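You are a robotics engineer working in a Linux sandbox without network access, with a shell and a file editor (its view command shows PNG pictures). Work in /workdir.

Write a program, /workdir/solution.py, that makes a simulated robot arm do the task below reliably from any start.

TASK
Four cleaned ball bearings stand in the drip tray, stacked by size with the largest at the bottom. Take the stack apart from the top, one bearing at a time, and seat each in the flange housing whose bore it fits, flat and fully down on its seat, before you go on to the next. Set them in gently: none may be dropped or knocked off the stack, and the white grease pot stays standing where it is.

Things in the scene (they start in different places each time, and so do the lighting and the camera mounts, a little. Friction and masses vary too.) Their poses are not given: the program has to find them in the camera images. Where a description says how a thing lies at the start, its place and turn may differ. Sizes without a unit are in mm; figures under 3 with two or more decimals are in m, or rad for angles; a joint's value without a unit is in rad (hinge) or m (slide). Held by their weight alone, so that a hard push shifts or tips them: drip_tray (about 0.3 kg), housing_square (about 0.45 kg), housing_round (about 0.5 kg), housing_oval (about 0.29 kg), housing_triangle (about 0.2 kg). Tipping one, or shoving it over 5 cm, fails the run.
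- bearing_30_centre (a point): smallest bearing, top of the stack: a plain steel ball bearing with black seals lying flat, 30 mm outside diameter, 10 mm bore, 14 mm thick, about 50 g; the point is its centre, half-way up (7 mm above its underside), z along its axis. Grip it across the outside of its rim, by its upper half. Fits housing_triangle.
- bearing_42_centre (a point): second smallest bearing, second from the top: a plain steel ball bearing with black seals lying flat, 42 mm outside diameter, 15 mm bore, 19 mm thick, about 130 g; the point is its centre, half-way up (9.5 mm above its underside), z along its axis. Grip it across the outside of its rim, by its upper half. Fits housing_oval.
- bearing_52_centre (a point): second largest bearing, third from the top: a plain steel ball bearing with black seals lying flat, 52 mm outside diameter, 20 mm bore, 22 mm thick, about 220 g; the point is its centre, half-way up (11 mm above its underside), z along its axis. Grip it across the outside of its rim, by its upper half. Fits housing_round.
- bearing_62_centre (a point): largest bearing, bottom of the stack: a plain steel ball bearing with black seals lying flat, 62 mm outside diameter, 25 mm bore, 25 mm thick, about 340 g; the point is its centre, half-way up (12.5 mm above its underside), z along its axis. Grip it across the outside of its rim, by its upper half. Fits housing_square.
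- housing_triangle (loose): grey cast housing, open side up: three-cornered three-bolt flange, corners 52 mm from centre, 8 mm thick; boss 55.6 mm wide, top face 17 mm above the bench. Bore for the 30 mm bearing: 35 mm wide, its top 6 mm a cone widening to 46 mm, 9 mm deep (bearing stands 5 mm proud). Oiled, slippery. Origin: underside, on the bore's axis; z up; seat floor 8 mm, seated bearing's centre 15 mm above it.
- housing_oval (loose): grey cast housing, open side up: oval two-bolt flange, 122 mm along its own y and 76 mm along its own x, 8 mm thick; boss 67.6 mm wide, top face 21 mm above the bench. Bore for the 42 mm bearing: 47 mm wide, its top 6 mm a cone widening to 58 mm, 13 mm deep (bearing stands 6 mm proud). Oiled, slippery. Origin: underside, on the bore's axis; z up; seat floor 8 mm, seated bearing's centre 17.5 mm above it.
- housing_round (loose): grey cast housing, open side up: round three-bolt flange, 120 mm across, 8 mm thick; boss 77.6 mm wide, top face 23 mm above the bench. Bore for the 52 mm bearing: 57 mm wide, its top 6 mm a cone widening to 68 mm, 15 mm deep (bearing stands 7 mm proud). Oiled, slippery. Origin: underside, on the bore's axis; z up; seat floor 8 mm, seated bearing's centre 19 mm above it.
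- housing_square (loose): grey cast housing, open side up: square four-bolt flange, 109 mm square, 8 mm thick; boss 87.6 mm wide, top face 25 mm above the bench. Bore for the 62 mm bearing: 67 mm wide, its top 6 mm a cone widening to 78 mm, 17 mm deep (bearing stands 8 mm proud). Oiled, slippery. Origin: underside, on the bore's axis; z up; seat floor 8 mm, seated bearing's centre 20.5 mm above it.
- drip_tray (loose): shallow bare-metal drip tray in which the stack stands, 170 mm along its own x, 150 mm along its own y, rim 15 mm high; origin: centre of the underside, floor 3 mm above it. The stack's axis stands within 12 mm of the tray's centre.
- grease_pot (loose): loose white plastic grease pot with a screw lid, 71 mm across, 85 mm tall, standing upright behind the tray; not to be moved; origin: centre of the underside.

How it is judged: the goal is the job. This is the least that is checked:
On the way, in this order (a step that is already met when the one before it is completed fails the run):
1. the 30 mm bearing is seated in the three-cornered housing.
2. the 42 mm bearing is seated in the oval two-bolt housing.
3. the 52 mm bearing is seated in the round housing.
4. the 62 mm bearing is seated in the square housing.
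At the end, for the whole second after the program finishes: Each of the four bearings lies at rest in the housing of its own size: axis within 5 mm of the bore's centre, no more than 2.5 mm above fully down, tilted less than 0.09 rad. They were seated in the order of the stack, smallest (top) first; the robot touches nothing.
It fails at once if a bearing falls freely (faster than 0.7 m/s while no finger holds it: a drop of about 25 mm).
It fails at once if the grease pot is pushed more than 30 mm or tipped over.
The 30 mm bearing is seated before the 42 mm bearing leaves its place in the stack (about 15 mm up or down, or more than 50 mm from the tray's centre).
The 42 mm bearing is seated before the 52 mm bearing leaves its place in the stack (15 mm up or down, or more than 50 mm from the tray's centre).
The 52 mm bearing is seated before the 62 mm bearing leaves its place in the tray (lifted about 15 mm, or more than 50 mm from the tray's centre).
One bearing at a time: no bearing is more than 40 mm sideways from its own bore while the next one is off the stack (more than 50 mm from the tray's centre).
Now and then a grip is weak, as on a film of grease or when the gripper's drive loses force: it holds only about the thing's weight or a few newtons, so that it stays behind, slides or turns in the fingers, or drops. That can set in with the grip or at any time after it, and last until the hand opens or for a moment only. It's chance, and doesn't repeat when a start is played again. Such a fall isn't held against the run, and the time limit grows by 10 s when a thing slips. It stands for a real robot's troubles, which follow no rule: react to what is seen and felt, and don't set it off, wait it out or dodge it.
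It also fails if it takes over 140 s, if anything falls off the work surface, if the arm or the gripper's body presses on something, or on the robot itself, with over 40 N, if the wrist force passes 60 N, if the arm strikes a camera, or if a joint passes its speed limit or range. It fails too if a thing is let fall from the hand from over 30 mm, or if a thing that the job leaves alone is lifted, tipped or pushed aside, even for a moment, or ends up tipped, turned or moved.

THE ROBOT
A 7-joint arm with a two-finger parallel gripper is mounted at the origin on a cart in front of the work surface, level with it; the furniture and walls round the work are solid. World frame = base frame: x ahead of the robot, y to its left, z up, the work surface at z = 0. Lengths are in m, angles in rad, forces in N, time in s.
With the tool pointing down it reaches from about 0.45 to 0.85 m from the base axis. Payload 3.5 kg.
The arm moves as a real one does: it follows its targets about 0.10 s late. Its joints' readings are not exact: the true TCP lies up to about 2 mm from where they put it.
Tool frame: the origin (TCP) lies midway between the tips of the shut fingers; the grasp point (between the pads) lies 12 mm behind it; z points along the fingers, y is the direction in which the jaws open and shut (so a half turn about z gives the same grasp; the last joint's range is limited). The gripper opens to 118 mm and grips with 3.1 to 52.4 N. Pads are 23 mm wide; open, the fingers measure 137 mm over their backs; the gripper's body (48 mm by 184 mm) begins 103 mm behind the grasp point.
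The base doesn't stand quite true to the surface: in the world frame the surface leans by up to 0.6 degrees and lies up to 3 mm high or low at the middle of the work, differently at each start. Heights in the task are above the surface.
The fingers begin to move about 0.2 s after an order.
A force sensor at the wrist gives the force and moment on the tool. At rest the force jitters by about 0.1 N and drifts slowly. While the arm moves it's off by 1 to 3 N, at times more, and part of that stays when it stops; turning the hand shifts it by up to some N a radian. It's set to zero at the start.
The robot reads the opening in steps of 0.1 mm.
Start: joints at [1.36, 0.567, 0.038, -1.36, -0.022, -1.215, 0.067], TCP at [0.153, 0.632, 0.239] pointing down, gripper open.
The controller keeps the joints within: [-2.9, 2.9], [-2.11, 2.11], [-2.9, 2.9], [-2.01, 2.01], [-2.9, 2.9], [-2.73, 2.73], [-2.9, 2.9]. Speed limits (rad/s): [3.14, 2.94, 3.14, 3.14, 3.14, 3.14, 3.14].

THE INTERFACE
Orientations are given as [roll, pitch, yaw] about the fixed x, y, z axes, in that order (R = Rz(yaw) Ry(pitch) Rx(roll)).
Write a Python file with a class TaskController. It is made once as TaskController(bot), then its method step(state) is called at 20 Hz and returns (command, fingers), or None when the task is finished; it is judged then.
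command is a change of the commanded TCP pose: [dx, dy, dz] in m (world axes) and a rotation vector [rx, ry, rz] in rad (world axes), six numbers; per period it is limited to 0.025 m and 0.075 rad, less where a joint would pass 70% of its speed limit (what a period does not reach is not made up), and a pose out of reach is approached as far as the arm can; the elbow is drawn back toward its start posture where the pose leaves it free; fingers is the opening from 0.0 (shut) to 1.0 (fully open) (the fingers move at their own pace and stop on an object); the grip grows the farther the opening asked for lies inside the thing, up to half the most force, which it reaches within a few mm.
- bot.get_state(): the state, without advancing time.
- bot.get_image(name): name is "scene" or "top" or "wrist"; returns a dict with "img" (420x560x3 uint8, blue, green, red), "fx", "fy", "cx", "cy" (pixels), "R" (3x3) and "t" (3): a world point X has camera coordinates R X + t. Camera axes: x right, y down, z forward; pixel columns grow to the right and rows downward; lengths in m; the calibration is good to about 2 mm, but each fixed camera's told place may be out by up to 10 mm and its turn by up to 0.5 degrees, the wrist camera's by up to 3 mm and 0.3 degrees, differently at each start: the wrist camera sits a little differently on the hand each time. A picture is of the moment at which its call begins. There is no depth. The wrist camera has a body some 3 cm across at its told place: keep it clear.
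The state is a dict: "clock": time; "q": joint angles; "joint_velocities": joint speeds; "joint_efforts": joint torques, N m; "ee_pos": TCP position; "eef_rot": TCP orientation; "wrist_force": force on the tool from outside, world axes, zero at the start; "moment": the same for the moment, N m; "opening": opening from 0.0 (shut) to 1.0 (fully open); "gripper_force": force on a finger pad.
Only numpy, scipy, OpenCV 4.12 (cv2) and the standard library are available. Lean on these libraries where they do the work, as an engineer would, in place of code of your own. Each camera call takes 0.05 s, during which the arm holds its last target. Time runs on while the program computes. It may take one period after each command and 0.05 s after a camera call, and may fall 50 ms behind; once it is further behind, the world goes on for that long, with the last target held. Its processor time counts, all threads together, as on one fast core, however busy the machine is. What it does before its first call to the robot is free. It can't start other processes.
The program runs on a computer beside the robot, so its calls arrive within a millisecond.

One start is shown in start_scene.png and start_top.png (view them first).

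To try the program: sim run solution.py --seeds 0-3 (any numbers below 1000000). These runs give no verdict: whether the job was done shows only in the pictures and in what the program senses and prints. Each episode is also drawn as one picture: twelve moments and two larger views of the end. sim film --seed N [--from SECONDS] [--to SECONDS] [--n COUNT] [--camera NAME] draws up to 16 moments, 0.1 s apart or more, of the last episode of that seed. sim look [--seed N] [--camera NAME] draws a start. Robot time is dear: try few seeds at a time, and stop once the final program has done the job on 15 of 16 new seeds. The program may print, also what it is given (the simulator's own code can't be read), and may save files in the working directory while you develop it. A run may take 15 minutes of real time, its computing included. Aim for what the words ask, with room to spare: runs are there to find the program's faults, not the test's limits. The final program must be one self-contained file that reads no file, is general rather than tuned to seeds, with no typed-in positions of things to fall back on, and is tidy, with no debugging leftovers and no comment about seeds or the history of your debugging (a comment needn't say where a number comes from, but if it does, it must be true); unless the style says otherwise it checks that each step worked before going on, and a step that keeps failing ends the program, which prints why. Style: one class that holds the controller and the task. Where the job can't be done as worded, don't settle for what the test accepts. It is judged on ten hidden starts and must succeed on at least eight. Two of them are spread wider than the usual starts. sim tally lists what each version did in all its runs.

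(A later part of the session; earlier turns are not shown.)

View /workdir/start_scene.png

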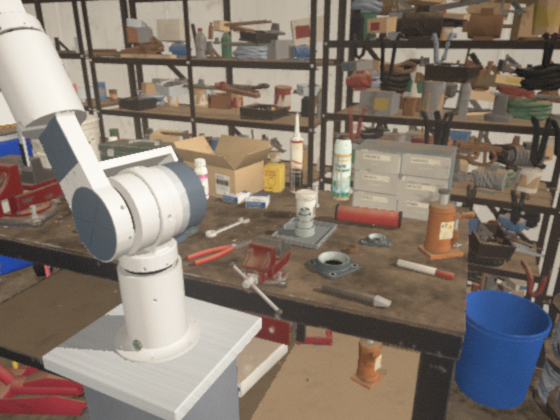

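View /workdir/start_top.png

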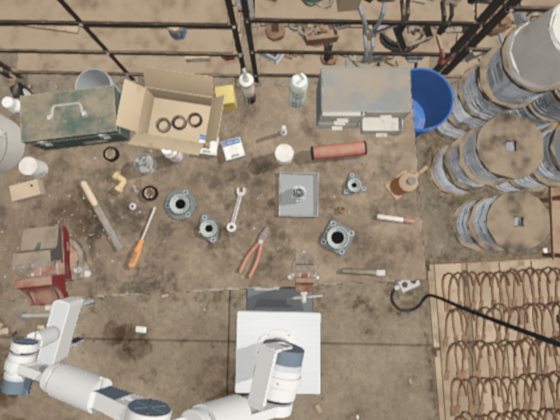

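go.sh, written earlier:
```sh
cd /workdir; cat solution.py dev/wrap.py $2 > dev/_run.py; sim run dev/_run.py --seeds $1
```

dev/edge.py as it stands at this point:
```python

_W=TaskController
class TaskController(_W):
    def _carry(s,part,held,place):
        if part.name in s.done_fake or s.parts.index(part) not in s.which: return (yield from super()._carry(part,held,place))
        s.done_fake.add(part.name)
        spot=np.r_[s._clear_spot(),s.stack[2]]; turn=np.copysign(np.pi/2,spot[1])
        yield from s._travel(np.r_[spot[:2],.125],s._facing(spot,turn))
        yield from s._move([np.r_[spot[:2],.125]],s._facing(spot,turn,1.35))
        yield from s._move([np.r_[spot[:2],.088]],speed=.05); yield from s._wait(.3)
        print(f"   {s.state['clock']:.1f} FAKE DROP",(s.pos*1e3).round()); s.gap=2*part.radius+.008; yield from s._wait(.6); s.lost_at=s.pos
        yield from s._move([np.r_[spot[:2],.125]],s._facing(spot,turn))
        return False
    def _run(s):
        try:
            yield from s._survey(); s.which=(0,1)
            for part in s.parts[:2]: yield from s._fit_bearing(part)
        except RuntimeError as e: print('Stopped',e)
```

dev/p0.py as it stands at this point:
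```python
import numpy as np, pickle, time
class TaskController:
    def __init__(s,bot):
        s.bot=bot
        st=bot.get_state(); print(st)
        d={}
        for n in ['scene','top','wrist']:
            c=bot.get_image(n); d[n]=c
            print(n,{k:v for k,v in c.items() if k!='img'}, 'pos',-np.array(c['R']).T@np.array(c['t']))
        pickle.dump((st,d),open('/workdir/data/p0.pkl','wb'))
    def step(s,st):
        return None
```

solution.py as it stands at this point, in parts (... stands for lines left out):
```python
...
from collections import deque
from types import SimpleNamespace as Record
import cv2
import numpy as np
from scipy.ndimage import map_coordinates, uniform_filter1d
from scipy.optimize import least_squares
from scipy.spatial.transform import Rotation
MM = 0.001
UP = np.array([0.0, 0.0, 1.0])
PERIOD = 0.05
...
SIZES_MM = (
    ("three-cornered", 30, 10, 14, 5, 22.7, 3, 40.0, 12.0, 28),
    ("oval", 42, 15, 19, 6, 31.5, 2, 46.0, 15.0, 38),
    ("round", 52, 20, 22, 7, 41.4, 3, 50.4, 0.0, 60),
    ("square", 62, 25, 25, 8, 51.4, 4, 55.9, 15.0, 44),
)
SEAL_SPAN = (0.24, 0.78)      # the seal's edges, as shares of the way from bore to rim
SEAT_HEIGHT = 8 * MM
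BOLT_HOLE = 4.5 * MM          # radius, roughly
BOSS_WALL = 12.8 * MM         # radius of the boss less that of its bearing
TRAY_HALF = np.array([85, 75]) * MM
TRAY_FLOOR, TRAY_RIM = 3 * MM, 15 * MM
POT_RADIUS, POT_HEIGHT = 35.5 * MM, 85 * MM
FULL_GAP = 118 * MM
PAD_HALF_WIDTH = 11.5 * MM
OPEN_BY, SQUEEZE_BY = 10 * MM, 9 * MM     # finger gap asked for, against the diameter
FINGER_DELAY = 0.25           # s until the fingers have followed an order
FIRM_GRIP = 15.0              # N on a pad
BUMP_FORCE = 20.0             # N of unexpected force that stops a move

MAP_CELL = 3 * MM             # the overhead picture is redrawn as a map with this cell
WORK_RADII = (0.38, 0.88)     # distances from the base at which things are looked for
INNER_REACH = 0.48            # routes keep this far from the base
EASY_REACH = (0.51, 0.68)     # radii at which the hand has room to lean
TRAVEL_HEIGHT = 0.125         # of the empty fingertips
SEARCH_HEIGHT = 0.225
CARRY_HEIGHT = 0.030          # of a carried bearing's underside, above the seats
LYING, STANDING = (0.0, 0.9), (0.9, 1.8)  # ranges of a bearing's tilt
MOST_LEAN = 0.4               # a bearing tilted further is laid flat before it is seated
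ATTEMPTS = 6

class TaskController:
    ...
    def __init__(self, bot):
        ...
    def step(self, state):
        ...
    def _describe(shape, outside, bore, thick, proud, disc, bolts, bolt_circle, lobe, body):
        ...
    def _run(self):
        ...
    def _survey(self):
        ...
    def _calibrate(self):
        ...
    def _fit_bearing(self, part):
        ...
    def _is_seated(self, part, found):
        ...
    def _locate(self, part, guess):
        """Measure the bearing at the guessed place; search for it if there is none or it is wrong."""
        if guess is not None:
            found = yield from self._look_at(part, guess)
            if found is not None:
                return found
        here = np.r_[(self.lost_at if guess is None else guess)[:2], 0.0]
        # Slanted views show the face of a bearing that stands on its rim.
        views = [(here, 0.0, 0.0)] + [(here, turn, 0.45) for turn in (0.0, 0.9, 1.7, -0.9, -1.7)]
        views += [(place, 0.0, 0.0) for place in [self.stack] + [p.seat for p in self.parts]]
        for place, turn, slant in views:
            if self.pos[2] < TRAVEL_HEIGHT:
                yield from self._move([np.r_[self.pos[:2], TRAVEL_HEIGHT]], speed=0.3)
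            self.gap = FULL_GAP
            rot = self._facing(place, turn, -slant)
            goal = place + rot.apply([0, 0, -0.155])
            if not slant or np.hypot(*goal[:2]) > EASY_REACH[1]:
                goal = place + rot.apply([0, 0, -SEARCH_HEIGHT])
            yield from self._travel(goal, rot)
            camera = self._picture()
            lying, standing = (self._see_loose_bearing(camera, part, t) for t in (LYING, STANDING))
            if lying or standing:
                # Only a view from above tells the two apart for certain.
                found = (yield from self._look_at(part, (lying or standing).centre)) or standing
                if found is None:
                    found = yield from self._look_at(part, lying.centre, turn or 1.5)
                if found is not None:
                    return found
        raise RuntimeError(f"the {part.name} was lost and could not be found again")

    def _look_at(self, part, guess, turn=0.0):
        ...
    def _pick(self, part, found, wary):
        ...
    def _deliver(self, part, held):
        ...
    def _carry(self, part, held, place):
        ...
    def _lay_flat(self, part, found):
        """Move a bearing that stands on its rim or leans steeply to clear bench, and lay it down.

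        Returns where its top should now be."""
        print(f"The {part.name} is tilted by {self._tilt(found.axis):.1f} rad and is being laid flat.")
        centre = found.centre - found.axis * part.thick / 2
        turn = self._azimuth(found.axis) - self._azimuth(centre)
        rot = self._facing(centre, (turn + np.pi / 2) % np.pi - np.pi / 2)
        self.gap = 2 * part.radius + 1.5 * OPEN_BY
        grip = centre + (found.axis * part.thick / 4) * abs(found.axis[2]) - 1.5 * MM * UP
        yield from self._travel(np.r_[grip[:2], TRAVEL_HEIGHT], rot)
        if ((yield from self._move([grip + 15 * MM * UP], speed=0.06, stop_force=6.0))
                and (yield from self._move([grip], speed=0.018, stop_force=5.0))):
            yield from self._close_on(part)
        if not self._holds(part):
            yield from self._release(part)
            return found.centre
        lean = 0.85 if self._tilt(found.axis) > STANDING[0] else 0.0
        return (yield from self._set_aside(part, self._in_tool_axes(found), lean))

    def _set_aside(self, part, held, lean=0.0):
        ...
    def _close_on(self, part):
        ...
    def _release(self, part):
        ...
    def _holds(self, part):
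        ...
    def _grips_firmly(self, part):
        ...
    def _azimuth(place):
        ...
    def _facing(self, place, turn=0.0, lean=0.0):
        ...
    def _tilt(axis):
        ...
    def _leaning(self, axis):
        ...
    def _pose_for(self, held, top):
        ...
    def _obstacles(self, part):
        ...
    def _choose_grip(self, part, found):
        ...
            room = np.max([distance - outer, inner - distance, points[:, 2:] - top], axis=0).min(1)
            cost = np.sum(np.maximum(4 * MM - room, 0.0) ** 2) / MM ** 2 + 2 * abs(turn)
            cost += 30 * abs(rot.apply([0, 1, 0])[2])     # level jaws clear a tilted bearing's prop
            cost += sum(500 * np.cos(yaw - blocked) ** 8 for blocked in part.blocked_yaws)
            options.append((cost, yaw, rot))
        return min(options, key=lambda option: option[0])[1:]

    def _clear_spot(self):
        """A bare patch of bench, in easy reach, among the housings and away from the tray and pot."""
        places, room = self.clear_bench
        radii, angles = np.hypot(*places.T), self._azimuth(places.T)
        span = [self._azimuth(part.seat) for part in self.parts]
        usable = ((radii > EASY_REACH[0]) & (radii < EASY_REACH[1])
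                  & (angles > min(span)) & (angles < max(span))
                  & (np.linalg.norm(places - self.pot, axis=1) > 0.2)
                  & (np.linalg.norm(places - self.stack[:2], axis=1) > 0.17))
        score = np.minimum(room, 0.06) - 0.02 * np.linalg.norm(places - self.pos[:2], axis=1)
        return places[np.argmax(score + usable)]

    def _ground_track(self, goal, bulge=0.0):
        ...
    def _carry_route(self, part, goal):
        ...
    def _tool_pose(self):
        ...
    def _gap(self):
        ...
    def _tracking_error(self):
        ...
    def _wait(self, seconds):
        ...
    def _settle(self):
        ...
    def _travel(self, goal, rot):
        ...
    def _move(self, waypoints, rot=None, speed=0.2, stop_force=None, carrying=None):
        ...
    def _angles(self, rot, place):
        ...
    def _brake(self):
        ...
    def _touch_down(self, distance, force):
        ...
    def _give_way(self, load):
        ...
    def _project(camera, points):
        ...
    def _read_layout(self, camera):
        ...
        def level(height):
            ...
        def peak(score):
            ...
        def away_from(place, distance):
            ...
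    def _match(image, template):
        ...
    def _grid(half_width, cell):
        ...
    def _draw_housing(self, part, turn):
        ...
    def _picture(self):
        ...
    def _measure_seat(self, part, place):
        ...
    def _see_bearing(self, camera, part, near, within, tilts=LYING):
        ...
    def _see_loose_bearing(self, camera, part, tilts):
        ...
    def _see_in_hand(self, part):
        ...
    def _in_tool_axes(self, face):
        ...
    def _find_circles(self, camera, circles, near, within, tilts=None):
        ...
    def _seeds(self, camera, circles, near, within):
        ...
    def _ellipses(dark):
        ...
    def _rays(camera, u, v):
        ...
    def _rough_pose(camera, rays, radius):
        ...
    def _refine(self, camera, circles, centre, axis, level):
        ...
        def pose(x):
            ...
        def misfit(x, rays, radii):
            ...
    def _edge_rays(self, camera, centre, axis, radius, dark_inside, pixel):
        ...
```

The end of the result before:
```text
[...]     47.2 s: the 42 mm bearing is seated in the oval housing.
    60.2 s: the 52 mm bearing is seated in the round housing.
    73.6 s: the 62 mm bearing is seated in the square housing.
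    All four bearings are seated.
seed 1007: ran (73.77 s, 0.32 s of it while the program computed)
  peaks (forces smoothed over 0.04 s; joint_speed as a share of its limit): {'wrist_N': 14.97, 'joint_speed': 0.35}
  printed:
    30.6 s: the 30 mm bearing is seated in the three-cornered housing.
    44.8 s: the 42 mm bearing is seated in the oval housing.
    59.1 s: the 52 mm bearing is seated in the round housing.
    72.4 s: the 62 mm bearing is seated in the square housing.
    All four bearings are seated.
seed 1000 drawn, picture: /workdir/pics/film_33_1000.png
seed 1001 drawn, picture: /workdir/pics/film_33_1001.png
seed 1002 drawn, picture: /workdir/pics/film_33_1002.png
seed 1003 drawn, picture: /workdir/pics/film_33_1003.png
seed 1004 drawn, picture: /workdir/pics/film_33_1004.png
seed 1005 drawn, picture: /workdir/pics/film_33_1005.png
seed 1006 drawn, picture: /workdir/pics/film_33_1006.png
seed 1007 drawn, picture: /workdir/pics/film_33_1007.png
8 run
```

```bash
cd /workdir; cat > dev/ends.py <<'E'
import cv2,sys,numpy as np
T=[]
for f in sys.argv[1:]:
    im=cv2.imread(f); w=im[675:1125,0:600]; t=im[675:1125,600:1200]
    a=cv2.resize(t[110:320,140:460],None,fx=2,fy=2,interpolation=cv2.INTER_CUBIC); b=cv2.resize(w[120:330,250:400],None,fx=2,fy=2)
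    x=np.hstack([a,b]); x=np.clip(x*1.4,0,255).astype('u1'); cv2.putText(x,f[-8:-4],(5,25),0,.9,(0,255,255),2); T.append(x)
cv2.imwrite('m.png',np.vstack([np.hstack(T[i:i+2]) for i in range(0,len(T),2)]))
E
python3 dev/ends.py pics/film_33_100?.png
```

View /workdir/m.png

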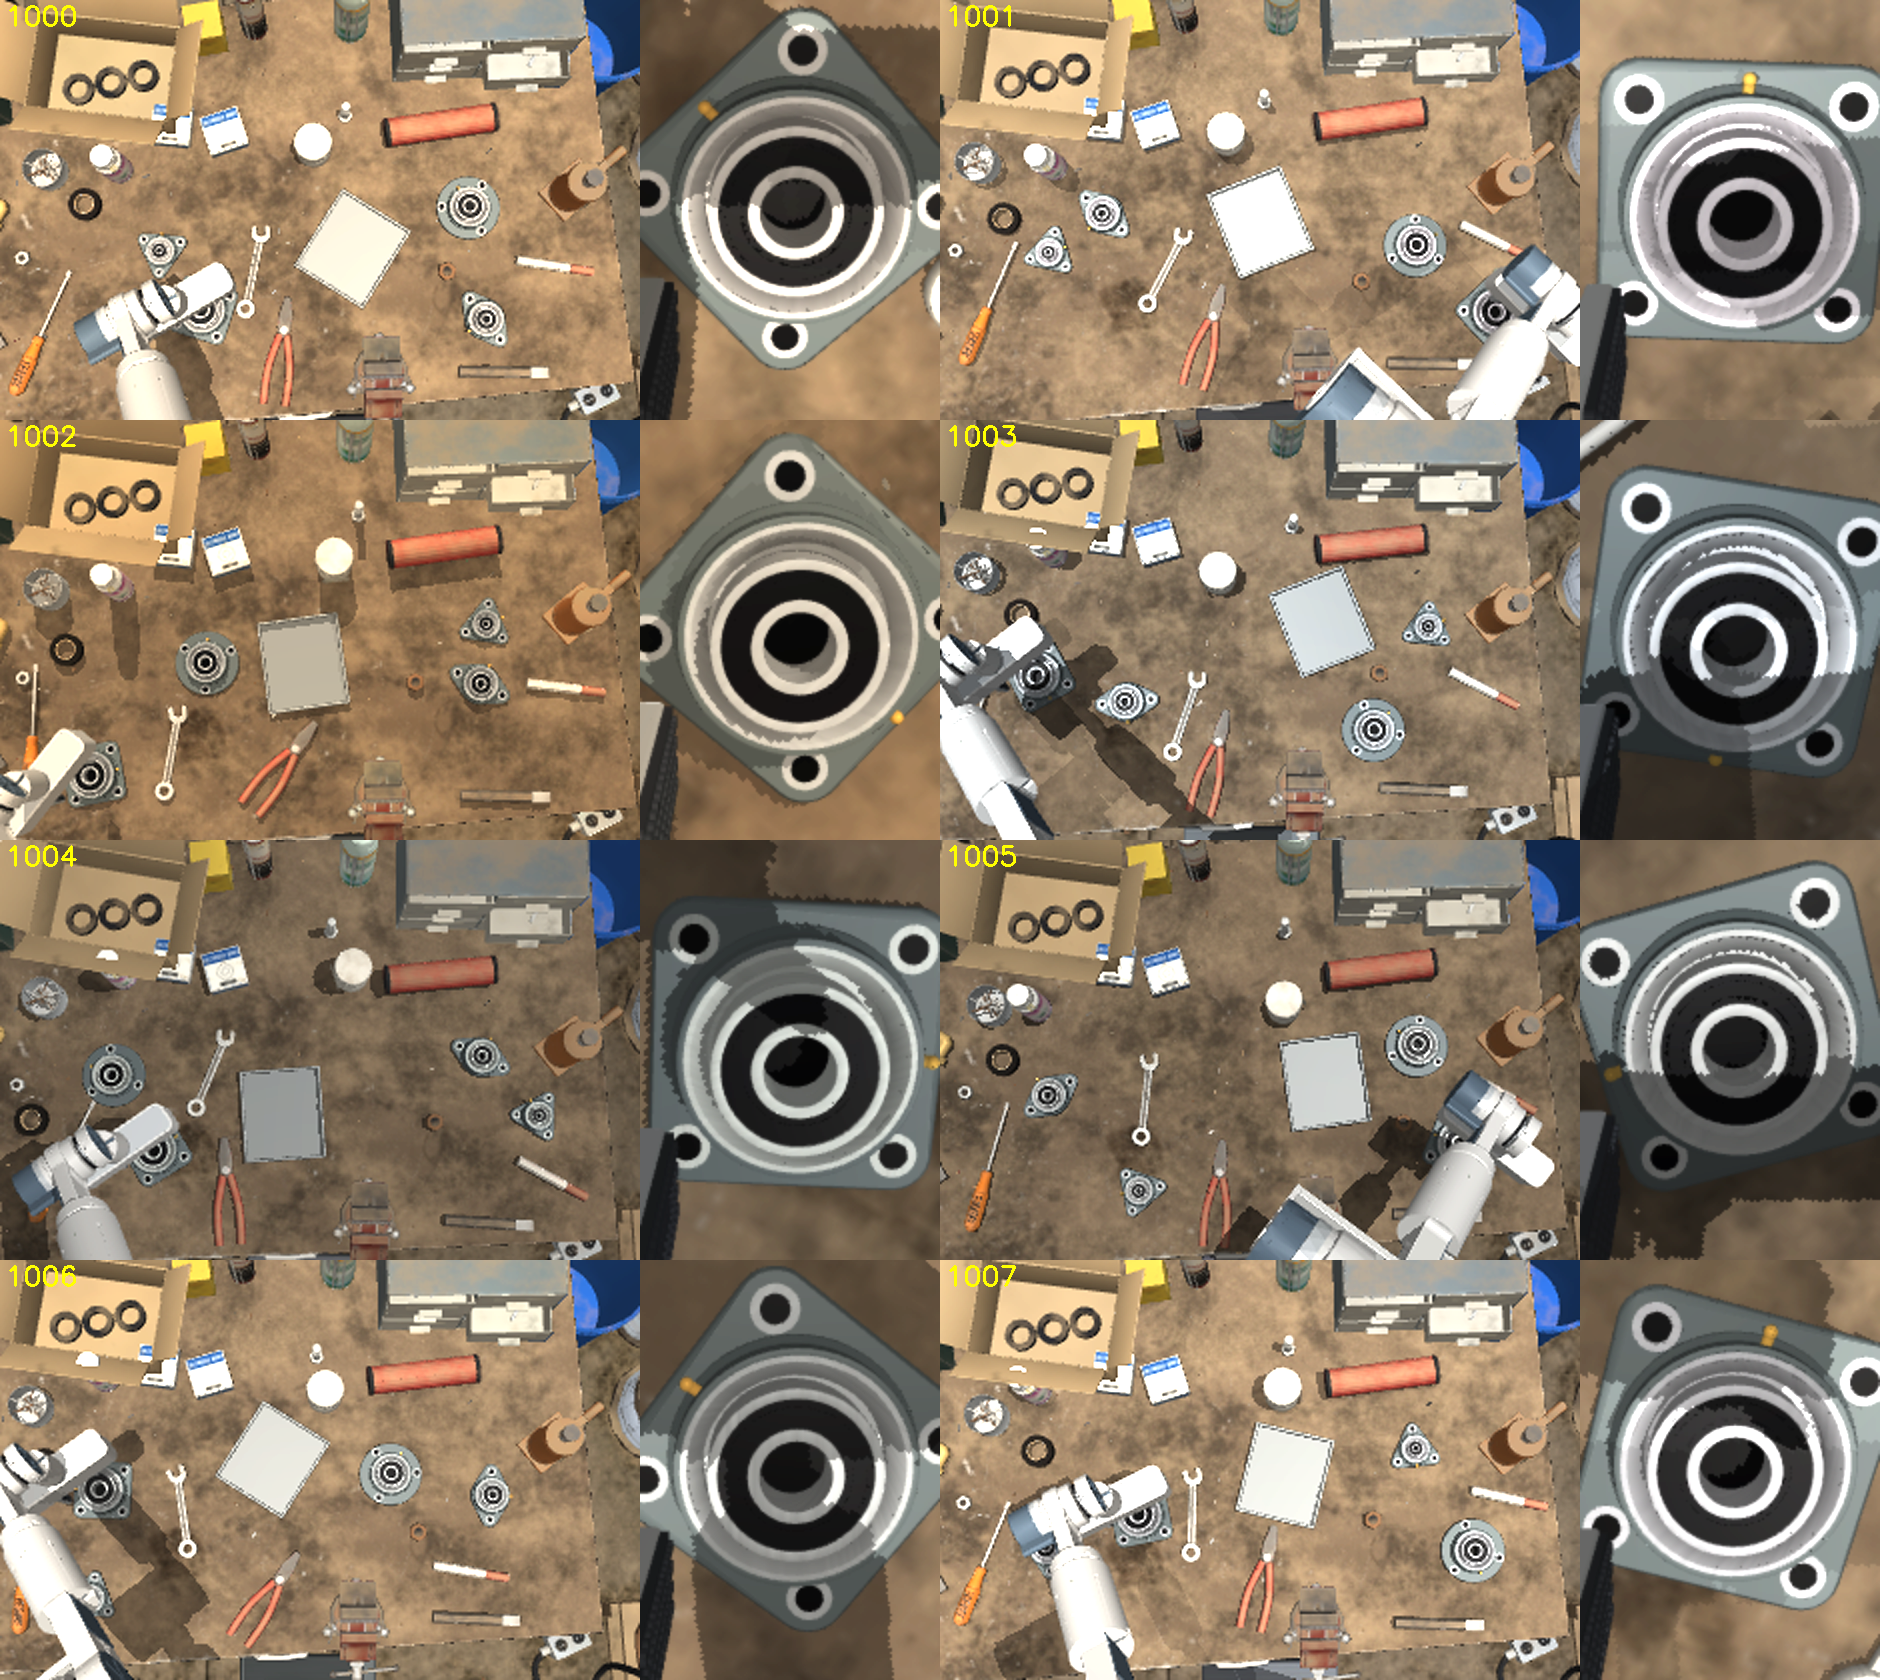

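```bash
cd /workdir; bash dev/go.sh 11,12 dev/drop.py | grep -v "held\|peakF\|release"; sed -i 's/s.which=(0,1)/s.which=(0,)/; s/s.parts\[:2\]/s.parts[:1]/' dev/edge.py; bash dev/go.sh 5 dev/edge.py | grep -v "held\|peakF\|release"
```

```text
seed 11: stopped at 140.01 s: out of time (140.01 s, 0.91 s of it while the program computed)
  peaks (forces smoothed over 0.04 s; joint_speed as a share of its limit): {'wrist_N': 8.07, 'joint_speed': 0.69}
  printed:
       23.3 FAKE DROP at 0.23 [490. -22.  83.]
    The 30 mm bearing slipped out of the fingers on the way.
       28.1 found [479.3  -1.7  13.3] [-0.01  0.01  1.  ]
       seen vs seat [-0.7 -0.3  0.2] 0.011
    42.1 s: the 30 mm bearing is seated in the three-cornered housing.
       49.8 FAKE DROP at 0.84 [ 545. -269.   50.]
    The 42 mm bearing slipped out of the fingers on the way.
       61.5 img 23 nothing seen
       64.3 img 24 nothing seen
       69.9 img 26 nothing seen
       69.9 found [ 540.5 -294.8   20.7] [-0.19 -0.98  0.02]
    The 42 mm bearing is tilted by 1.6 rad and is being laid flat.
       92.6 found [639.7 197.4  15.8] [-0.01 -0.    1.  ]
       seen vs seat [-0.1  0.2 -0.3] 0.007
    108.1 s: the 42 mm bearing is seated in the oval housing.
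       116.7 FAKE DROP at 0.92 [466. 325.  51.]
    The 52 mm bearing slipped out of the fingers on the way.
       121.1 found [452.2 300.3  17.7] [-0.01 -0.    1.  ]
       seen vs seat [-0.1 -0.2  0.3] 0.015
    134.0 s: the 52 mm bearing is seated in the round housing.
seed 12: ran (119.26 s, 0.86 s of it while the program computed)
  peaks (forces smoothed over 0.04 s; joint_speed as a share of its limit): {'wrist_N': 17.43, 'joint_speed': 0.44}
  printed:
       26.9 FAKE DROP at 0.60 [564. 197.  47.]
    The 30 mm bearing slipped out of the fingers on the way.
       30.9 found [578.3 252.3  14. ] [-0.01 -0.    1.  ]
       seen vs seat [0.2 1.2 0.7] 0.014
    43.0 s: the 30 mm bearing is seated in the three-cornered housing.
       50.4 FAKE DROP at 0.72 [ 535. -124.   53.]
    The 42 mm bearing slipped out of the fingers on the way.
       54.9 found [ 547.5 -155.8   24.4] [-0.04  0.21  0.98]
       seen vs seat [0.2 1.  1.4] 0.023
    69.8 s: the 42 mm bearing is seated in the oval housing.
    The 52 mm bearing slipped out of the fingers on the way.
       79.7 found [554.6   1.   51.2] [-0.01 -0.    1.  ]
       seen vs seat [-2.1 -0.5  0.3] 0.006
    92.0 s: the 52 mm bearing is seated in the round housing.
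       99.7 FAKE DROP at 0.26 [517. -81.  58.]
    The 62 mm bearing slipped out of the fingers on the way.
       103.8 found [ 503.8 -110.1   26.3] [-0.01  0.    1.  ]
       seen vs seat [-0.3  1.1  0.3] 0.011
    117.8 s: the 62 mm bearing is seated in the square housing.
    All four bearings are seated.
    id a0d8 shift [-1.2  1.1  1.7]
    low pad force at [] [] 0
seed 11 drawn, picture: /workdir/pics/film_35_11.png
seed 12 drawn, picture: /workdir/pics/film_35_12.png
2 run
seed 5: ran (43.02 s, 0.27 s of it while the program computed)
  peaks (forces smoothed over 0.04 s; joint_speed as a share of its limit): {'wrist_N': 40.9, 'joint_speed': 0.72}
  printed:
       30.7 FAKE DROP [ 612. -287.   88.]
    The 30 mm bearing slipped out of the fingers on the way.
    Stopped the hand ran into something
    id 0752 shift [-2.3 -0.2 -1.5]
    low pad force at [] [] 0
seed 5 drawn, picture: /workdir/pics/film_36_5.png
1 run
```

```bash
cd /workdir; sim film --seed 5 --from 33 --to 42 --n 8 --camera top; sim film --seed 5 --from 33 --to 42 --n 12 --camera wrist;  python3 -c "
import pickle,numpy as np,cv2
np.set_printoptions(suppress=True,linewidth=200)
log,ims,ev=pickle.load(open('data/run_0752.pkl','rb'))
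for st,p,g in log[::3]+log[-8:]:
  t=st['clock']
  if 32<t: print(round(t,2),(p*1000).round(0),((st['ee_pos']-p)*1000).round(0),st['eef_rot'].round(2),st['wrist_force'].round(1),st['q'].round(2))
log,ims,ev=pickle.load(open('data/run_fc8f.pkl','rb')) if 0 else (0,0,0)
"
```

```text
picture: /workdir/pics/part_4_5.png
picture: /workdir/pics/part_5_5.png
32.12 [ 612. -287.  105.] [ 0.  0. -2.] [ 3.14 -0.86 -2.01] [ 0.7  0.3 -1.1] [ 0.13  1.04 -0.33 -1.33 -0.55 -1.19  2.22]
32.27 [ 612. -287.  110.] [-0. -0. -2.] [ 3.14 -0.67 -2.01] [ 1.9  0.4 -0.1] [ 0.04  0.93 -0.27 -1.37 -0.47 -1.12  2.13]
32.42 [ 612. -287.  115.] [-0. -0. -1.] [ 3.14 -0.47 -2.01] [ 0.6 -0.9 -0. ] [-0.07  0.84 -0.18 -1.39 -0.37 -1.06  2.01]
32.57 [ 612. -287.  119.] [-1. -1. -1.] [ 3.14 -0.3  -2.01] [ 0.7 -1.5  0.9] [-0.19  0.77 -0.1  -1.41 -0.26 -1.03  1.89]
32.72 [ 612. -287.  123.] [-1. -1. -0.] [-3.14 -0.16 -2.01] [ 0.  -1.8 -1. ] [-0.3   0.73 -0.02 -1.42 -0.17 -1.02  1.78]
32.87 [ 612. -287.  124.] [-1. -1.  0.] [-3.14 -0.06 -2.01] [ 1.  -2.5 -0.3] [-0.38  0.71  0.03 -1.42 -0.09 -1.02  1.7 ]
33.02 [ 612. -287.  125.] [-0. -1.  0.] [-3.14 -0.01 -2.01] [ 0.3 -1.8 -0.1] [-0.41  0.71  0.05 -1.42 -0.06 -1.02  1.67]
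33.17 [ 612. -287.  125.] [ 0.  1. -0.] [-3.14 -0.   -2.01] [ 0.8 -1.8 -0.1] [-0.42  0.71  0.06 -1.42 -0.05 -1.02  1.66]
33.32 [ 612. -287.  127.] [ 0.  1. -2.] [ 3.14 -0.   -1.99] [ 0.9 -1.8 -0.2] [-0.42  0.71  0.06 -1.42 -0.05 -1.02  1.64]
33.47 [ 612. -287.  132.] [-1.  2. -4.] [ 3.14  0.   -1.95] [-0.6 -1.5  0.4] [-0.43  0.7   0.07 -1.42 -0.05 -1.03  1.6 ]
33.62 [ 612. -287.  139.] [-2.  2. -6.] [ 3.14  0.   -1.86] [ 0.6 -2.2 -0.3] [-0.44  0.69  0.09 -1.42 -0.06 -1.04  1.52]
33.77 [ 612. -287.  149.] [-1.  2. -7.] [ 3.14  0.   -1.72] [ 1.3 -3.3  0. ] [-0.46  0.68  0.12 -1.41 -0.08 -1.06  1.4 ]
33.92 [ 612. -287.  160.] [-1.  2. -8.] [ 3.14  0.01 -1.56] [ 0.3 -3.2 -0.2] [-0.48  0.67  0.16 -1.41 -0.11 -1.08  1.25]
34.07 [ 612. -287.  173.] [-1.  2. -9.] [ 3.14  0.01 -1.37] [ 0.7 -1.8  1.8] [-0.51  0.65  0.2  -1.41 -0.13 -1.1   1.08]
34.22 [ 612. -287.  185.] [-1.  2. -9.] [ 3.14  0.01 -1.17] [ 0.8 -1.3  1.5] [-0.53  0.63  0.24 -1.4  -0.15 -1.13  0.9 ]
34.37 [ 612. -287.  197.] [-1.  2. -8.] [-3.14  0.01 -0.98] [-0.  -1.1 -0. ] [-0.56  0.62  0.28 -1.4  -0.17 -1.15  0.72]
34.52 [ 612. -287.  208.] [-1.  2. -7.] [-3.14  0.01 -0.8 ] [ 1.4 -1.   0.2] [-0.57  0.61  0.31 -1.39 -0.19 -1.18  0.56]
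34.67 [ 612. -287.  216.] [-1.  2. -6.] [-3.14  0.01 -0.65] [ 1.1 -0.8 -0.4] [-0.59  0.6   0.33 -1.38 -0.19 -1.2   0.41]
34.82 [ 612. -287.  222.] [-1.  2. -4.] [-3.14  0.   -0.54] [ 2.  -2.2  0.2] [-0.6   0.59  0.35 -1.37 -0.2  -1.21  0.3 ]
34.97 [ 612. -287.  224.] [-1.  1. -2.] [-3.14  0.   -0.47] [ 0.6 -0.3 -0.1] [-0.6   0.59  0.35 -1.37 -0.2  -1.22  0.23]
35.12 [ 612. -287.  225.] [ 0. -1.  0.] [-3.14  0.   -0.44] [ 1.3 -0.4 -0.2] [-0.6   0.59  0.34 -1.36 -0.2  -1.23  0.2 ]
35.27 [ 612. -287.  225.] [-1. -1.  0.] [ 3.14  0.   -0.44] [ 1.3 -1.3 -0.4] [-0.58  0.59  0.32 -1.36 -0.19 -1.23  0.19]
35.42 [ 612. -287.  225.] [-1.  1.  1.] [ 3.14  0.   -0.44] [ 1.5 -0.5  0.3] [-0.57  0.59  0.31 -1.36 -0.18 -1.23  0.19]
35.57 [ 612. -287.  225.] [-0.  1.  2.] [ 3.14 -0.   -0.44] [ 1.  -1.   0.2] [-0.56  0.59  0.29 -1.35 -0.17 -1.23  0.18]
35.72 [ 612. -287.  225.] [ 0. -0.  2.] [ 3.14 -0.   -0.44] [ 1.  -0.9  0.2] [-0.55  0.59  0.28 -1.35 -0.16 -1.22  0.17]
35.92 [ 612. -287.  225.] [-0.  0. -1.] [ 3.14 -0.   -0.44] [ 1.1 -0.7 -0.1] [-0.54  0.59  0.26 -1.35 -0.16 -1.22  0.17]
36.07 [ 620. -290.  225.] [-4.  2.  2.] [-3.14  0.   -0.44] [ 1.   0.4 -0.7] [-0.54  0.6   0.26 -1.32 -0.15 -1.24  0.16]
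36.22 [ 643. -301.  223.] [-17.   5.   6.] [-3.14  0.07 -0.45] [ 0.5 -1.8  0.8] [-0.53  0.67  0.26 -1.19 -0.16 -1.37  0.16]
36.37 [ 673. -315.  217.] [-19.   8.   7.] [ 3.14  0.19 -0.44] [ 2.5 -2.9 -0.1] [-0.52  0.83  0.31 -0.91 -0.2  -1.62  0.16]
36.52 [ 694. -325.  207.] [-17.   9.   5.] [ 3.14  0.3  -0.44] [ 2.1 -1.3  0. ] [-0.5   1.01  0.38 -0.58 -0.27 -1.88  0.15]
36.67 [ 701. -328.  203.] [-10.   4.   4.] [ 3.12  0.34 -0.43] [ 2.5 -2.5 -0.8] [-0.47  1.15  0.52 -0.29 -0.46 -2.08  0.11]
36.82 [ 701. -328.  203.] [-2. 13.  2.] [ 3.14  0.35 -0.4 ] [ 2.1 -1.3 -0.7] [-0.47  1.18  0.81 -0.2  -0.73 -2.16  0.09]
36.97 [ 701. -328.  203.] [-4. 12.  2.] [-3.14  0.35 -0.41] [ 1.5 -1.3 -0.9] [-0.5   1.17  0.89 -0.24 -0.79 -2.16  0.12]
37.12 [ 701. -328.  203.] [-5.  6.  6.] [ 3.13  0.35 -0.41] [ 2.2 -0.6 -0.7] [-0.51  1.16  0.88 -0.26 -0.79 -2.15  0.12]
37.27 [ 701. -328.  203.] [-4.  7.  8.] [ 3.13  0.34 -0.41] [ 1.7 -0.9 -0. ] [-0.51  1.17  0.93 -0.25 -0.83 -2.16  0.12]
37.42 [ 701. -328.  203.] [-4.  5.  6.] [ 3.14  0.35 -0.41] [ 1.6 -0.4 -0.8] [-0.52  1.17  0.96 -0.26 -0.85 -2.16  0.13]
37.57 [ 701. -328.  203.] [-6.  2.  6.] [ 3.12  0.36 -0.42] [ 2.2 -1.7 -0.4] [-0.55  1.18  1.19 -0.27 -1.07 -2.21  0.14]
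37.72 [ 701. -328.  203.] [-7.  7.  0.] [ 3.13  0.38 -0.41] [ 2.  -0.8 -0.5] [-0.59  1.22  1.53 -0.28 -1.38 -2.27  0.14]
37.87 [ 701. -328.  203.] [-12.  10.  -4.] [-3.13  0.41 -0.42] [ 2.  -0.7 -1.2] [-0.61  1.26  1.75 -0.28 -1.58 -2.32  0.14]
38.02 [ 701. -328.  203.] [-18.   8.  -2.] [ 3.14  0.42 -0.43] [ 1.4 -1.1 -0.4] [-0.62  1.26  1.77 -0.28 -1.61 -2.35  0.14]
38.17 [ 701. -328.  203.] [-20.   8.  -1.] [ 3.14  0.43 -0.44] [ 1.7 -1.1 -0.5] [-0.62  1.26  1.77 -0.28 -1.61 -2.35  0.15]
38.32 [ 701. -328.  203.] [-20.   9.  -2.] [ 3.14  0.43 -0.44] [ 2.3 -1.6 -0.7] [-0.62  1.26  1.77 -0.29 -1.61 -2.35  0.15]
38.52 [ 701. -328.  203.] [-20.   9.  -5.] [ 3.14  0.43 -0.44] [ 2.1 -1.3 -0.8] [-0.62  1.27  1.78 -0.29 -1.61 -2.35  0.15]
38.67 [ 701. -325.  203.] [-22.   9.  -8.] [-3.13  0.45 -0.42] [ 1.7 -0.2 -0.6] [-0.61  1.26  1.71 -0.28 -1.54 -2.35  0.14]
38.82 [ 701. -316.  203.] [-26.  -1.  -7.] [-3.14  0.45 -0.37] [ 1.2 -2.7 -0.3] [-0.54  1.25  1.5  -0.18 -1.43 -2.33  0.02]
38.97 [ 700. -301.  203.] [-24.  -4.  -2.] [-3.14  0.44 -0.25] [ 2.6 -1.1 -0.4] [-0.44  1.25  1.32 -0.04 -1.39 -2.32 -0.19]
39.12 [ 700. -282.  203.] [-23.  -4.  -2.] [-3.14  0.44 -0.07] [ 1.2 -2.2  1.4] [-0.31  1.28  1.15  0.11 -1.37 -2.32 -0.45]
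39.27 [ 700. -265.  203.] [-23.  -2.  -5.] [-3.13  0.44  0.13] [ 2.7 -1.7 -0. ] [-0.2   1.33  1.    0.26 -1.37 -2.31 -0.72]
39.42 [ 700. -251.  203.] [-23.   2.  -5.] [-3.13  0.44  0.3 ] [ 1.6 -1.2  0.2] [-0.12  1.38  0.88  0.38 -1.36 -2.3  -0.95]
39.57 [ 700. -244.  203.] [-23.   6.  -5.] [-3.13  0.44  0.41] [2.  0.8 0.5] [-0.07  1.42  0.8   0.46 -1.35 -2.3  -1.09]
39.72 [ 700. -243.  203.] [-22.   8.  -6.] [-3.13  0.44  0.46] [ 1.3  0.4 -0.2] [-0.05  1.44  0.75  0.5  -1.31 -2.3  -1.14]
39.87 [ 700. -243.  203.] [-21.   8.  -4.] [-3.14  0.44  0.46] [ 1.3  0.1 -0.2] [-0.05  1.45  0.71  0.51 -1.28 -2.3  -1.15]
40.02 [ 700. -243.  203.] [-20.   9.  -3.] [-3.14  0.43  0.47] [ 1.1  0.2 -0.2] [-0.05  1.45  0.68  0.52 -1.24 -2.31 -1.15]
40.17 [ 700. -243.  203.] [-20.  11.  -3.] [-3.14  0.43  0.47] [ 2.   0.1 -0.5] [-0.05  1.46  0.65  0.52 -1.21 -2.32 -1.14]
40.32 [ 700. -243.  203.] [-19.  12.  -4.] [-3.14  0.43  0.47] [ 1.6  0.2 -0.4] [-0.05  1.47  0.62  0.53 -1.18 -2.33 -1.14]
40.47 [ 700. -243.  203.] [-19.  10.  -3.] [3.14 0.43 0.46] [ 0.  -0.1  2.3] [-0.06  1.47  0.59  0.52 -1.15 -2.33 -1.12]
40.62 [ 700. -243.  203.] [-14.   6.  -6.] [-3.13  0.45  0.46] [ 1.3  0.6 -0.9] [-0.08  1.46  0.58  0.46 -1.1  -2.33 -1.08]
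40.77 [ 700. -243.  203.] [-7.  2. -2.] [-3.13  0.45  0.46] [ 1.9 -0.1 -0.1] [-0.1   1.44  0.56  0.41 -1.06 -2.32 -1.04]
40.92 [ 700. -243.  203.] [-2.  1.  0.] [-3.14  0.44  0.46] [ 1.7 -0.2  0.1] [-0.1   1.43  0.54  0.38 -1.02 -2.31 -1.02]
41.12 [ 699. -243.  203.] [1. 1. 2.] [3.14 0.44 0.46] [ 1.5  0.6 -0. ] [-0.11  1.43  0.52  0.38 -1.   -2.31 -1.01]
41.27 [ 694. -245.  203.] [ 2.  2. -1.] [3.14 0.43 0.45] [ 1.9 -0.2 -1.3] [-0.11  1.45  0.5   0.42 -0.98 -2.32 -1.02]
41.42 [ 681. -250.  201.] [ 8.  6. -1.] [3.14 0.4  0.39] [  0.8 -28.9 -16.4] [-0.11  1.47  0.49  0.48 -0.96 -2.35 -1.  ]
41.57 [ 689. -244.  200.] [-0. -2. -1.] [3.13 0.37 0.33] [  1.2 -23.  -18.3] [-0.11  1.48  0.49  0.52 -0.94 -2.35 -0.95]
41.27 [ 694. -245.  203.] [ 2.  2. -1.] [3.14 0.43 0.45] [ 1.9 -0.2 -1.3] [-0.11  1.45  0.5   0.42 -0.98 -2.32 -1.02]
41.32 [ 691. -246.  202.] [ 4.  3. -1.] [3.14 0.43 0.43] [ 1.5 -0.5 -0.4] [-0.11  1.46  0.49  0.44 -0.97 -2.33 -1.01]
41.37 [ 686. -248.  202.] [ 6.  5. -2.] [3.14 0.42 0.42] [ 1.3 -0.1  0.2] [-0.11  1.46  0.49  0.46 -0.97 -2.34 -1.01]
41.42 [ 681. -250.  201.] [ 8.  6. -1.] [3.14 0.4  0.39] [  0.8 -28.9 -16.4] [-0.11  1.47  0.49  0.48 -0.96 -2.35 -1.  ]
41.47 [ 689. -244.  200.] [-1. -3.  1.] [3.13 0.38 0.36] [ -2.1 -31.3 -20.9] [-0.11  1.48  0.49  0.51 -0.96 -2.35 -0.98]
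41.52 [ 689. -244.  200.] [-1. -4. -0.] [3.12 0.37 0.34] [  0.3 -25.2 -16.6] [-0.11  1.48  0.49  0.52 -0.95 -2.35 -0.96]
41.57 [ 689. -244.  200.] [-0. -2. -1.] [3.13 0.37 0.33] [  1.2 -23.  -18.3] [-0.11  1.48  0.49  0.52 -0.94 -2.35 -0.95]
41.62 [ 689. -244.  200.] [ 1. -1. -2.] [3.13 0.36 0.33] [  0.8 -26.9 -20.1] [-0.11  1.48  0.49  0.52 -0.93 -2.35 -0.94]
```

```bash
cd /workdir; python3 - <<'E'
s=open('solution.py').read()
def rep(a,b,n=1):
    global s
    assert s.count(a)==1,(a,s.count(a))
    s=s.replace(a,b)
def between(a,b,new):
    global s
    i=s.index(a); j=s.index(b,i); s=s[:i]+new+s[j:]
between("            rot = self._facing(place, turn, -slant)","        raise RuntimeError(f\"the {part.name} was lost",'''            yield from self._travel(*self._viewpoint(place, turn, slant))
            camera = self._picture()
            lying, standing = (self._see_loose_bearing(camera, part, t) for t in (LYING, STANDING))
            if lying or standing:
                centre = (lying or standing).centre
                if not 0.44 < np.hypot(*centre[:2]) < 0.84:
                    raise RuntimeError(f"the {part.name} has rolled out of reach")
                # Only a view from above tells the two apart for certain.
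                found = (yield from self._look_at(part, centre, turn)) or standing
                if found is not None:
                    return found
''')
rep("not 0.44 < np.hypot(*centre[:2]) < 0.84","not WORK_RADII[0] < np.hypot(*centre[:2]) < WORK_RADII[1]")
rep("WORK_RADII = (0.38, 0.88)     # distances from the base at which things are looked for","WORK_RADII = (0.40, 0.86)     # distances from the base between which the arm can work")
rep("TRAVEL_HEIGHT =","TOOL_LENGTH = 0.34            # from the wrist joint to the fingertips\nWRIST_REACH = 0.80            # with the wrist further out, the elbow comes close to straight\nTRAVEL_HEIGHT =")
rep('''    def _clear_spot(self):''','''    def _viewpoint(self, place, turn, slant):
        """A tool pose that points at a place, as near to the slant asked for as reach allows."""
        for lean in np.linspace(slant, 0.0, 10):
            rot = self._facing(place, turn, -lean)
            back = rot.apply(-UP)
            goal = place + 0.155 * back
            if not slant or np.hypot(*goal[:2]) > EASY_REACH[1]:
                goal = place + SEARCH_HEIGHT * back
            if np.hypot(*(goal + TOOL_LENGTH * back)[:2]) < WRIST_REACH:
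                break
        return goal, rot

    def _clear_spot(self):''')
open('solution.py','w').write(s)
E
python3 - <<'E'
import sys,pickle,numpy as np; sys.path.insert(0,'/workdir'); import solution as S
st0,d=pickle.load(open('/workdir/data/p0.pkl','rb'))
class B:
    def get_state(s): return st0
T=S.TaskController(B())
for r in (.45,.55,.62,.68,.74):
    o=[]
    for t in (0,.9,1.7):
        g,R=T._viewpoint(np.array([r,0,0]),t,.45); w=g+.34*R.apply(-S.UP); o.append((round(float(R.as_euler('xyz')[1]),2),round(float(g[2]),2),round(float(np.linalg.norm(w-[0,0,.283])),2)))
    print(r,o)
E
bash dev/go.sh 5 dev/edge.py | grep -v "held\|peakF\|release"
```

```text
0.45 [(0.45, 0.14, 0.68), (0.45, 0.14, 0.63), (0.45, 0.14, 0.5)]
0.55 [(0.45, 0.14, 0.78), (0.45, 0.14, 0.72), (0.45, 0.14, 0.59)]
0.62 [(0.35, 0.15, 0.81), (0.45, 0.14, 0.79), (0.45, 0.14, 0.65)]
0.68 [(0.2, 0.22, 0.84), (0.3, 0.21, 0.84), (0.45, 0.14, 0.71)]
0.74 [(0.1, 0.22, 0.84), (0.15, 0.22, 0.84), (0.45, 0.2, 0.78)]
seed 5: ran (96.42 s, 0.27 s of it while the program computed)
  peaks (forces smoothed over 0.04 s; joint_speed as a share of its limit): {'wrist_N': 11.1, 'joint_speed': 0.39}
  printed:
       30.7 FAKE DROP [ 612. -287.   88.]
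    The 30 mm bearing slipped out of the fingers on the way.
       42.9 img 14 nothing seen
       42.9 found [ 612.1 -271.1   18.7] [ 0.47  0.88 -0.04]
    The 30 mm bearing is tilted by 1.6 rad and is being laid flat.
       53.2 img 15 nothing seen
       59.3 img 19 nothing seen
       59.3 found [ 610.8 -273.9   14.4] [ 0.47  0.88 -0.04]
    The 30 mm bearing is tilted by 1.6 rad and is being laid flat.
       80.8 found [ 610.3 -284.2   10.6] [ 0. -0.  1.]
       seen vs seat [-0.3  0.6  1.5] 0.009
    95.0 s: the 30 mm bearing is seated in the three-cornered housing.
    id 0752 shift [-2.3 -0.2 -1.5]
    low pad force at [] [] 0
seed 5 drawn, picture: /workdir/pics/film_37_5.png
1 run
```

```bash
cd /workdir; python3 - <<'E'
s=open('solution.py').read()
def rep(a,b,n=1):
    global s
    assert s.count(a)==1,(a,s.count(a))
    s=s.replace(a,b)
rep('''        yield from self._travel(np.r_[grip[:2], TRAVEL_HEIGHT], rot)
        if ((yield from self._move([grip + 15 * MM * UP], speed=0.06, stop_force=6.0))
                and (yield from self._move([grip], speed=0.018, stop_force=5.0))):
            yield from self._close_on(part)
''','''        axle = self.stack[2] + part.radius        # on the bench, known better than it is seen
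        if axle < grip[2] < axle + 10 * MM:
            grip[2] = axle
        yield from self._travel(np.r_[grip[:2], TRAVEL_HEIGHT], rot)
        if (yield from self._move([grip + 15 * MM * UP], speed=0.06, stop_force=6.0)):
            yield from self._move([grip], speed=0.018, stop_force=5.0)
            yield from self._close_on(part)
''')
open('solution.py','w').write(s)
E
bash dev/go.sh 5 dev/edge.py | grep -v "held\|peakF\|release"; md5sum solution.py; sim run solution.py --seeds 2000-2007
```

```text
seed 5: ran (52.48 s, 0.48 s of it while the program computed)
  peaks (forces smoothed over 0.04 s; joint_speed as a share of its limit): {'wrist_N': 12.55, 'joint_speed': 0.38}
  printed:
       30.6 FAKE DROP [ 612. -287.   88.]
    The 30 mm bearing slipped out of the fingers on the way.
       37.6 found [ 620.5 -254.2   10.6] [ 0.01 -0.01  1.  ]
       seen vs seat [-0.7  1.3  1.6] 0.018
    51.0 s: the 30 mm bearing is seated in the three-cornered housing.
    id 0752 shift [-2.3 -0.2 -1.6]
    low pad force at [] [] 0
seed 5 drawn, picture: /workdir/pics/film_38_5.png
1 run
100b36763f054b3621a2bef54eb909cb  solution.py
seed 2000: ran (74.17 s, 0.32 s of it while the program computed)
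  peaks (forces smoothed over 0.04 s; joint_speed as a share of its limit): {'wrist_N': 13.11, 'joint_speed': 0.36}
  printed:
    32.2 s: the 30 mm bearing is seated in the three-cornered housing.
    45.6 s: the 42 mm bearing is seated in the oval housing.
    58.8 s: the 52 mm bearing is seated in the round housing.
    72.8 s: the 62 mm bearing is seated in the square housing.
    All four bearings are seated.
seed 2001: ran (71.68 s, 0.28 s of it while the program computed)
  peaks (forces smoothed over 0.04 s; joint_speed as a share of its limit): {'wrist_N': 12.43, 'joint_speed': 0.35}
  printed:
    31.8 s: the 30 mm bearing is seated in the three-cornered housing.
    45.4 s: the 42 mm bearing is seated in the oval housing.
    58.4 s: the 52 mm bearing is seated in the round housing.
    70.3 s: the 62 mm bearing is seated in the square housing.
    All four bearings are seated.
seed 2002: ran (78.65 s, 0.3 s of it while the program computed)
  peaks (forces smoothed over 0.04 s; joint_speed as a share of its limit): {'wrist_N': 13.98, 'joint_speed': 0.34}
  printed:
    31.9 s: the 30 mm bearing is seated in the three-cornered housing.
    46.7 s: the 42 mm bearing is seated in the oval housing.
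    62.8 s: the 52 mm bearing is seated in the round housing.
    77.3 s: the 62 mm bearing is seated in the square housing.
    All four bearings are seated.
seed 2003: ran (73.73 s, 0.33 s of it while the program computed)
  peaks (forces smoothed over 0.04 s; joint_speed as a share of its limit): {'wrist_N': 13.91, 'joint_speed': 0.35}
  printed:
    31.2 s: the 30 mm bearing is seated in the three-cornered housing.
    44.0 s: the 42 mm bearing is seated in the oval housing.
    57.5 s: the 52 mm bearing is seated in the round housing.
    72.4 s: the 62 mm bearing is seated in the square housing.
    All four bearings are seated.
seed 2004: ran (73.12 s, 0.27 s of it while the program computed)
  peaks (forces smoothed over 0.04 s; joint_speed as a share of its limit): {'wrist_N': 15.48, 'joint_speed': 0.35}
  printed:
    31.0 s: the 30 mm bearing is seated in the three-cornered housing.
    44.9 s: the 42 mm bearing is seated in the oval housing.
    59.0 s: the 52 mm bearing is seated in the round housing.
    71.8 s: the 62 mm bearing is seated in the square housing.
    All four bearings are seated.
seed 2005: ran (84.6 s, 0.3 s of it while the program computed)
  peaks (forces smoothed over 0.04 s; joint_speed as a share of its limit): {'wrist_N': 19.35, 'joint_speed': 0.35}
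  printed:
    33.1 s: the 30 mm bearing is seated in the three-cornered housing.
    46.7 s: the 42 mm bearing is seated in the oval housing.
    The 52 mm bearing slipped as it was lifted.
    68.3 s: the 52 mm bearing is seated in the round housing.
    83.2 s: the 62 mm bearing is seated in the square housing.
    All four bearings are seated.
seed 2006: ran (83.31 s, 0.41 s of it while the program computed)
  peaks (forces smoothed over 0.04 s; joint_speed as a share of its limit): {'wrist_N': 8.07, 'joint_speed': 0.35}
  printed:
    32.1 s: the 30 mm bearing is seated in the three-cornered housing.
    The 42 mm bearing slipped out of the fingers on the way.
    55.2 s: the 42 mm bearing is seated in the oval housing.
    68.5 s: the 52 mm bearing is seated in the round housing.
    82.0 s: the 62 mm bearing is seated in the square housing.
    All four bearings are seated.
seed 2007: ran (76.04 s, 0.29 s of it while the program computed)
  peaks (forces smoothed over 0.04 s; joint_speed as a share of its limit): {'wrist_N': 14.64, 'joint_speed': 0.35}
  printed:
    31.5 s: the 30 mm bearing is seated in the three-cornered housing.
    44.4 s: the 42 mm bearing is seated in the oval housing.
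    60.0 s: the 52 mm bearing is seated in the round housing.
    74.7 s: the 62 mm bearing is seated in the square housing.
    All four bearings are seated.
seed 2000 drawn, picture: /workdir/pics/film_46_2000.png
seed 2001 drawn, picture: /workdir/pics/film_46_2001.png
seed 2002 drawn, picture: /workdir/pics/film_46_2002.png
seed 2003 drawn, picture: /workdir/pics/film_46_2003.png
seed 2004 drawn, picture: /workdir/pics/film_46_2004.png
seed 2005 drawn, picture: /workdir/pics/film_46_2005.png
seed 2006 drawn, picture: /workdir/pics/film_46_2006.png
seed 2007 drawn, picture: /workdir/pics/film_46_2007.png
8 run
```

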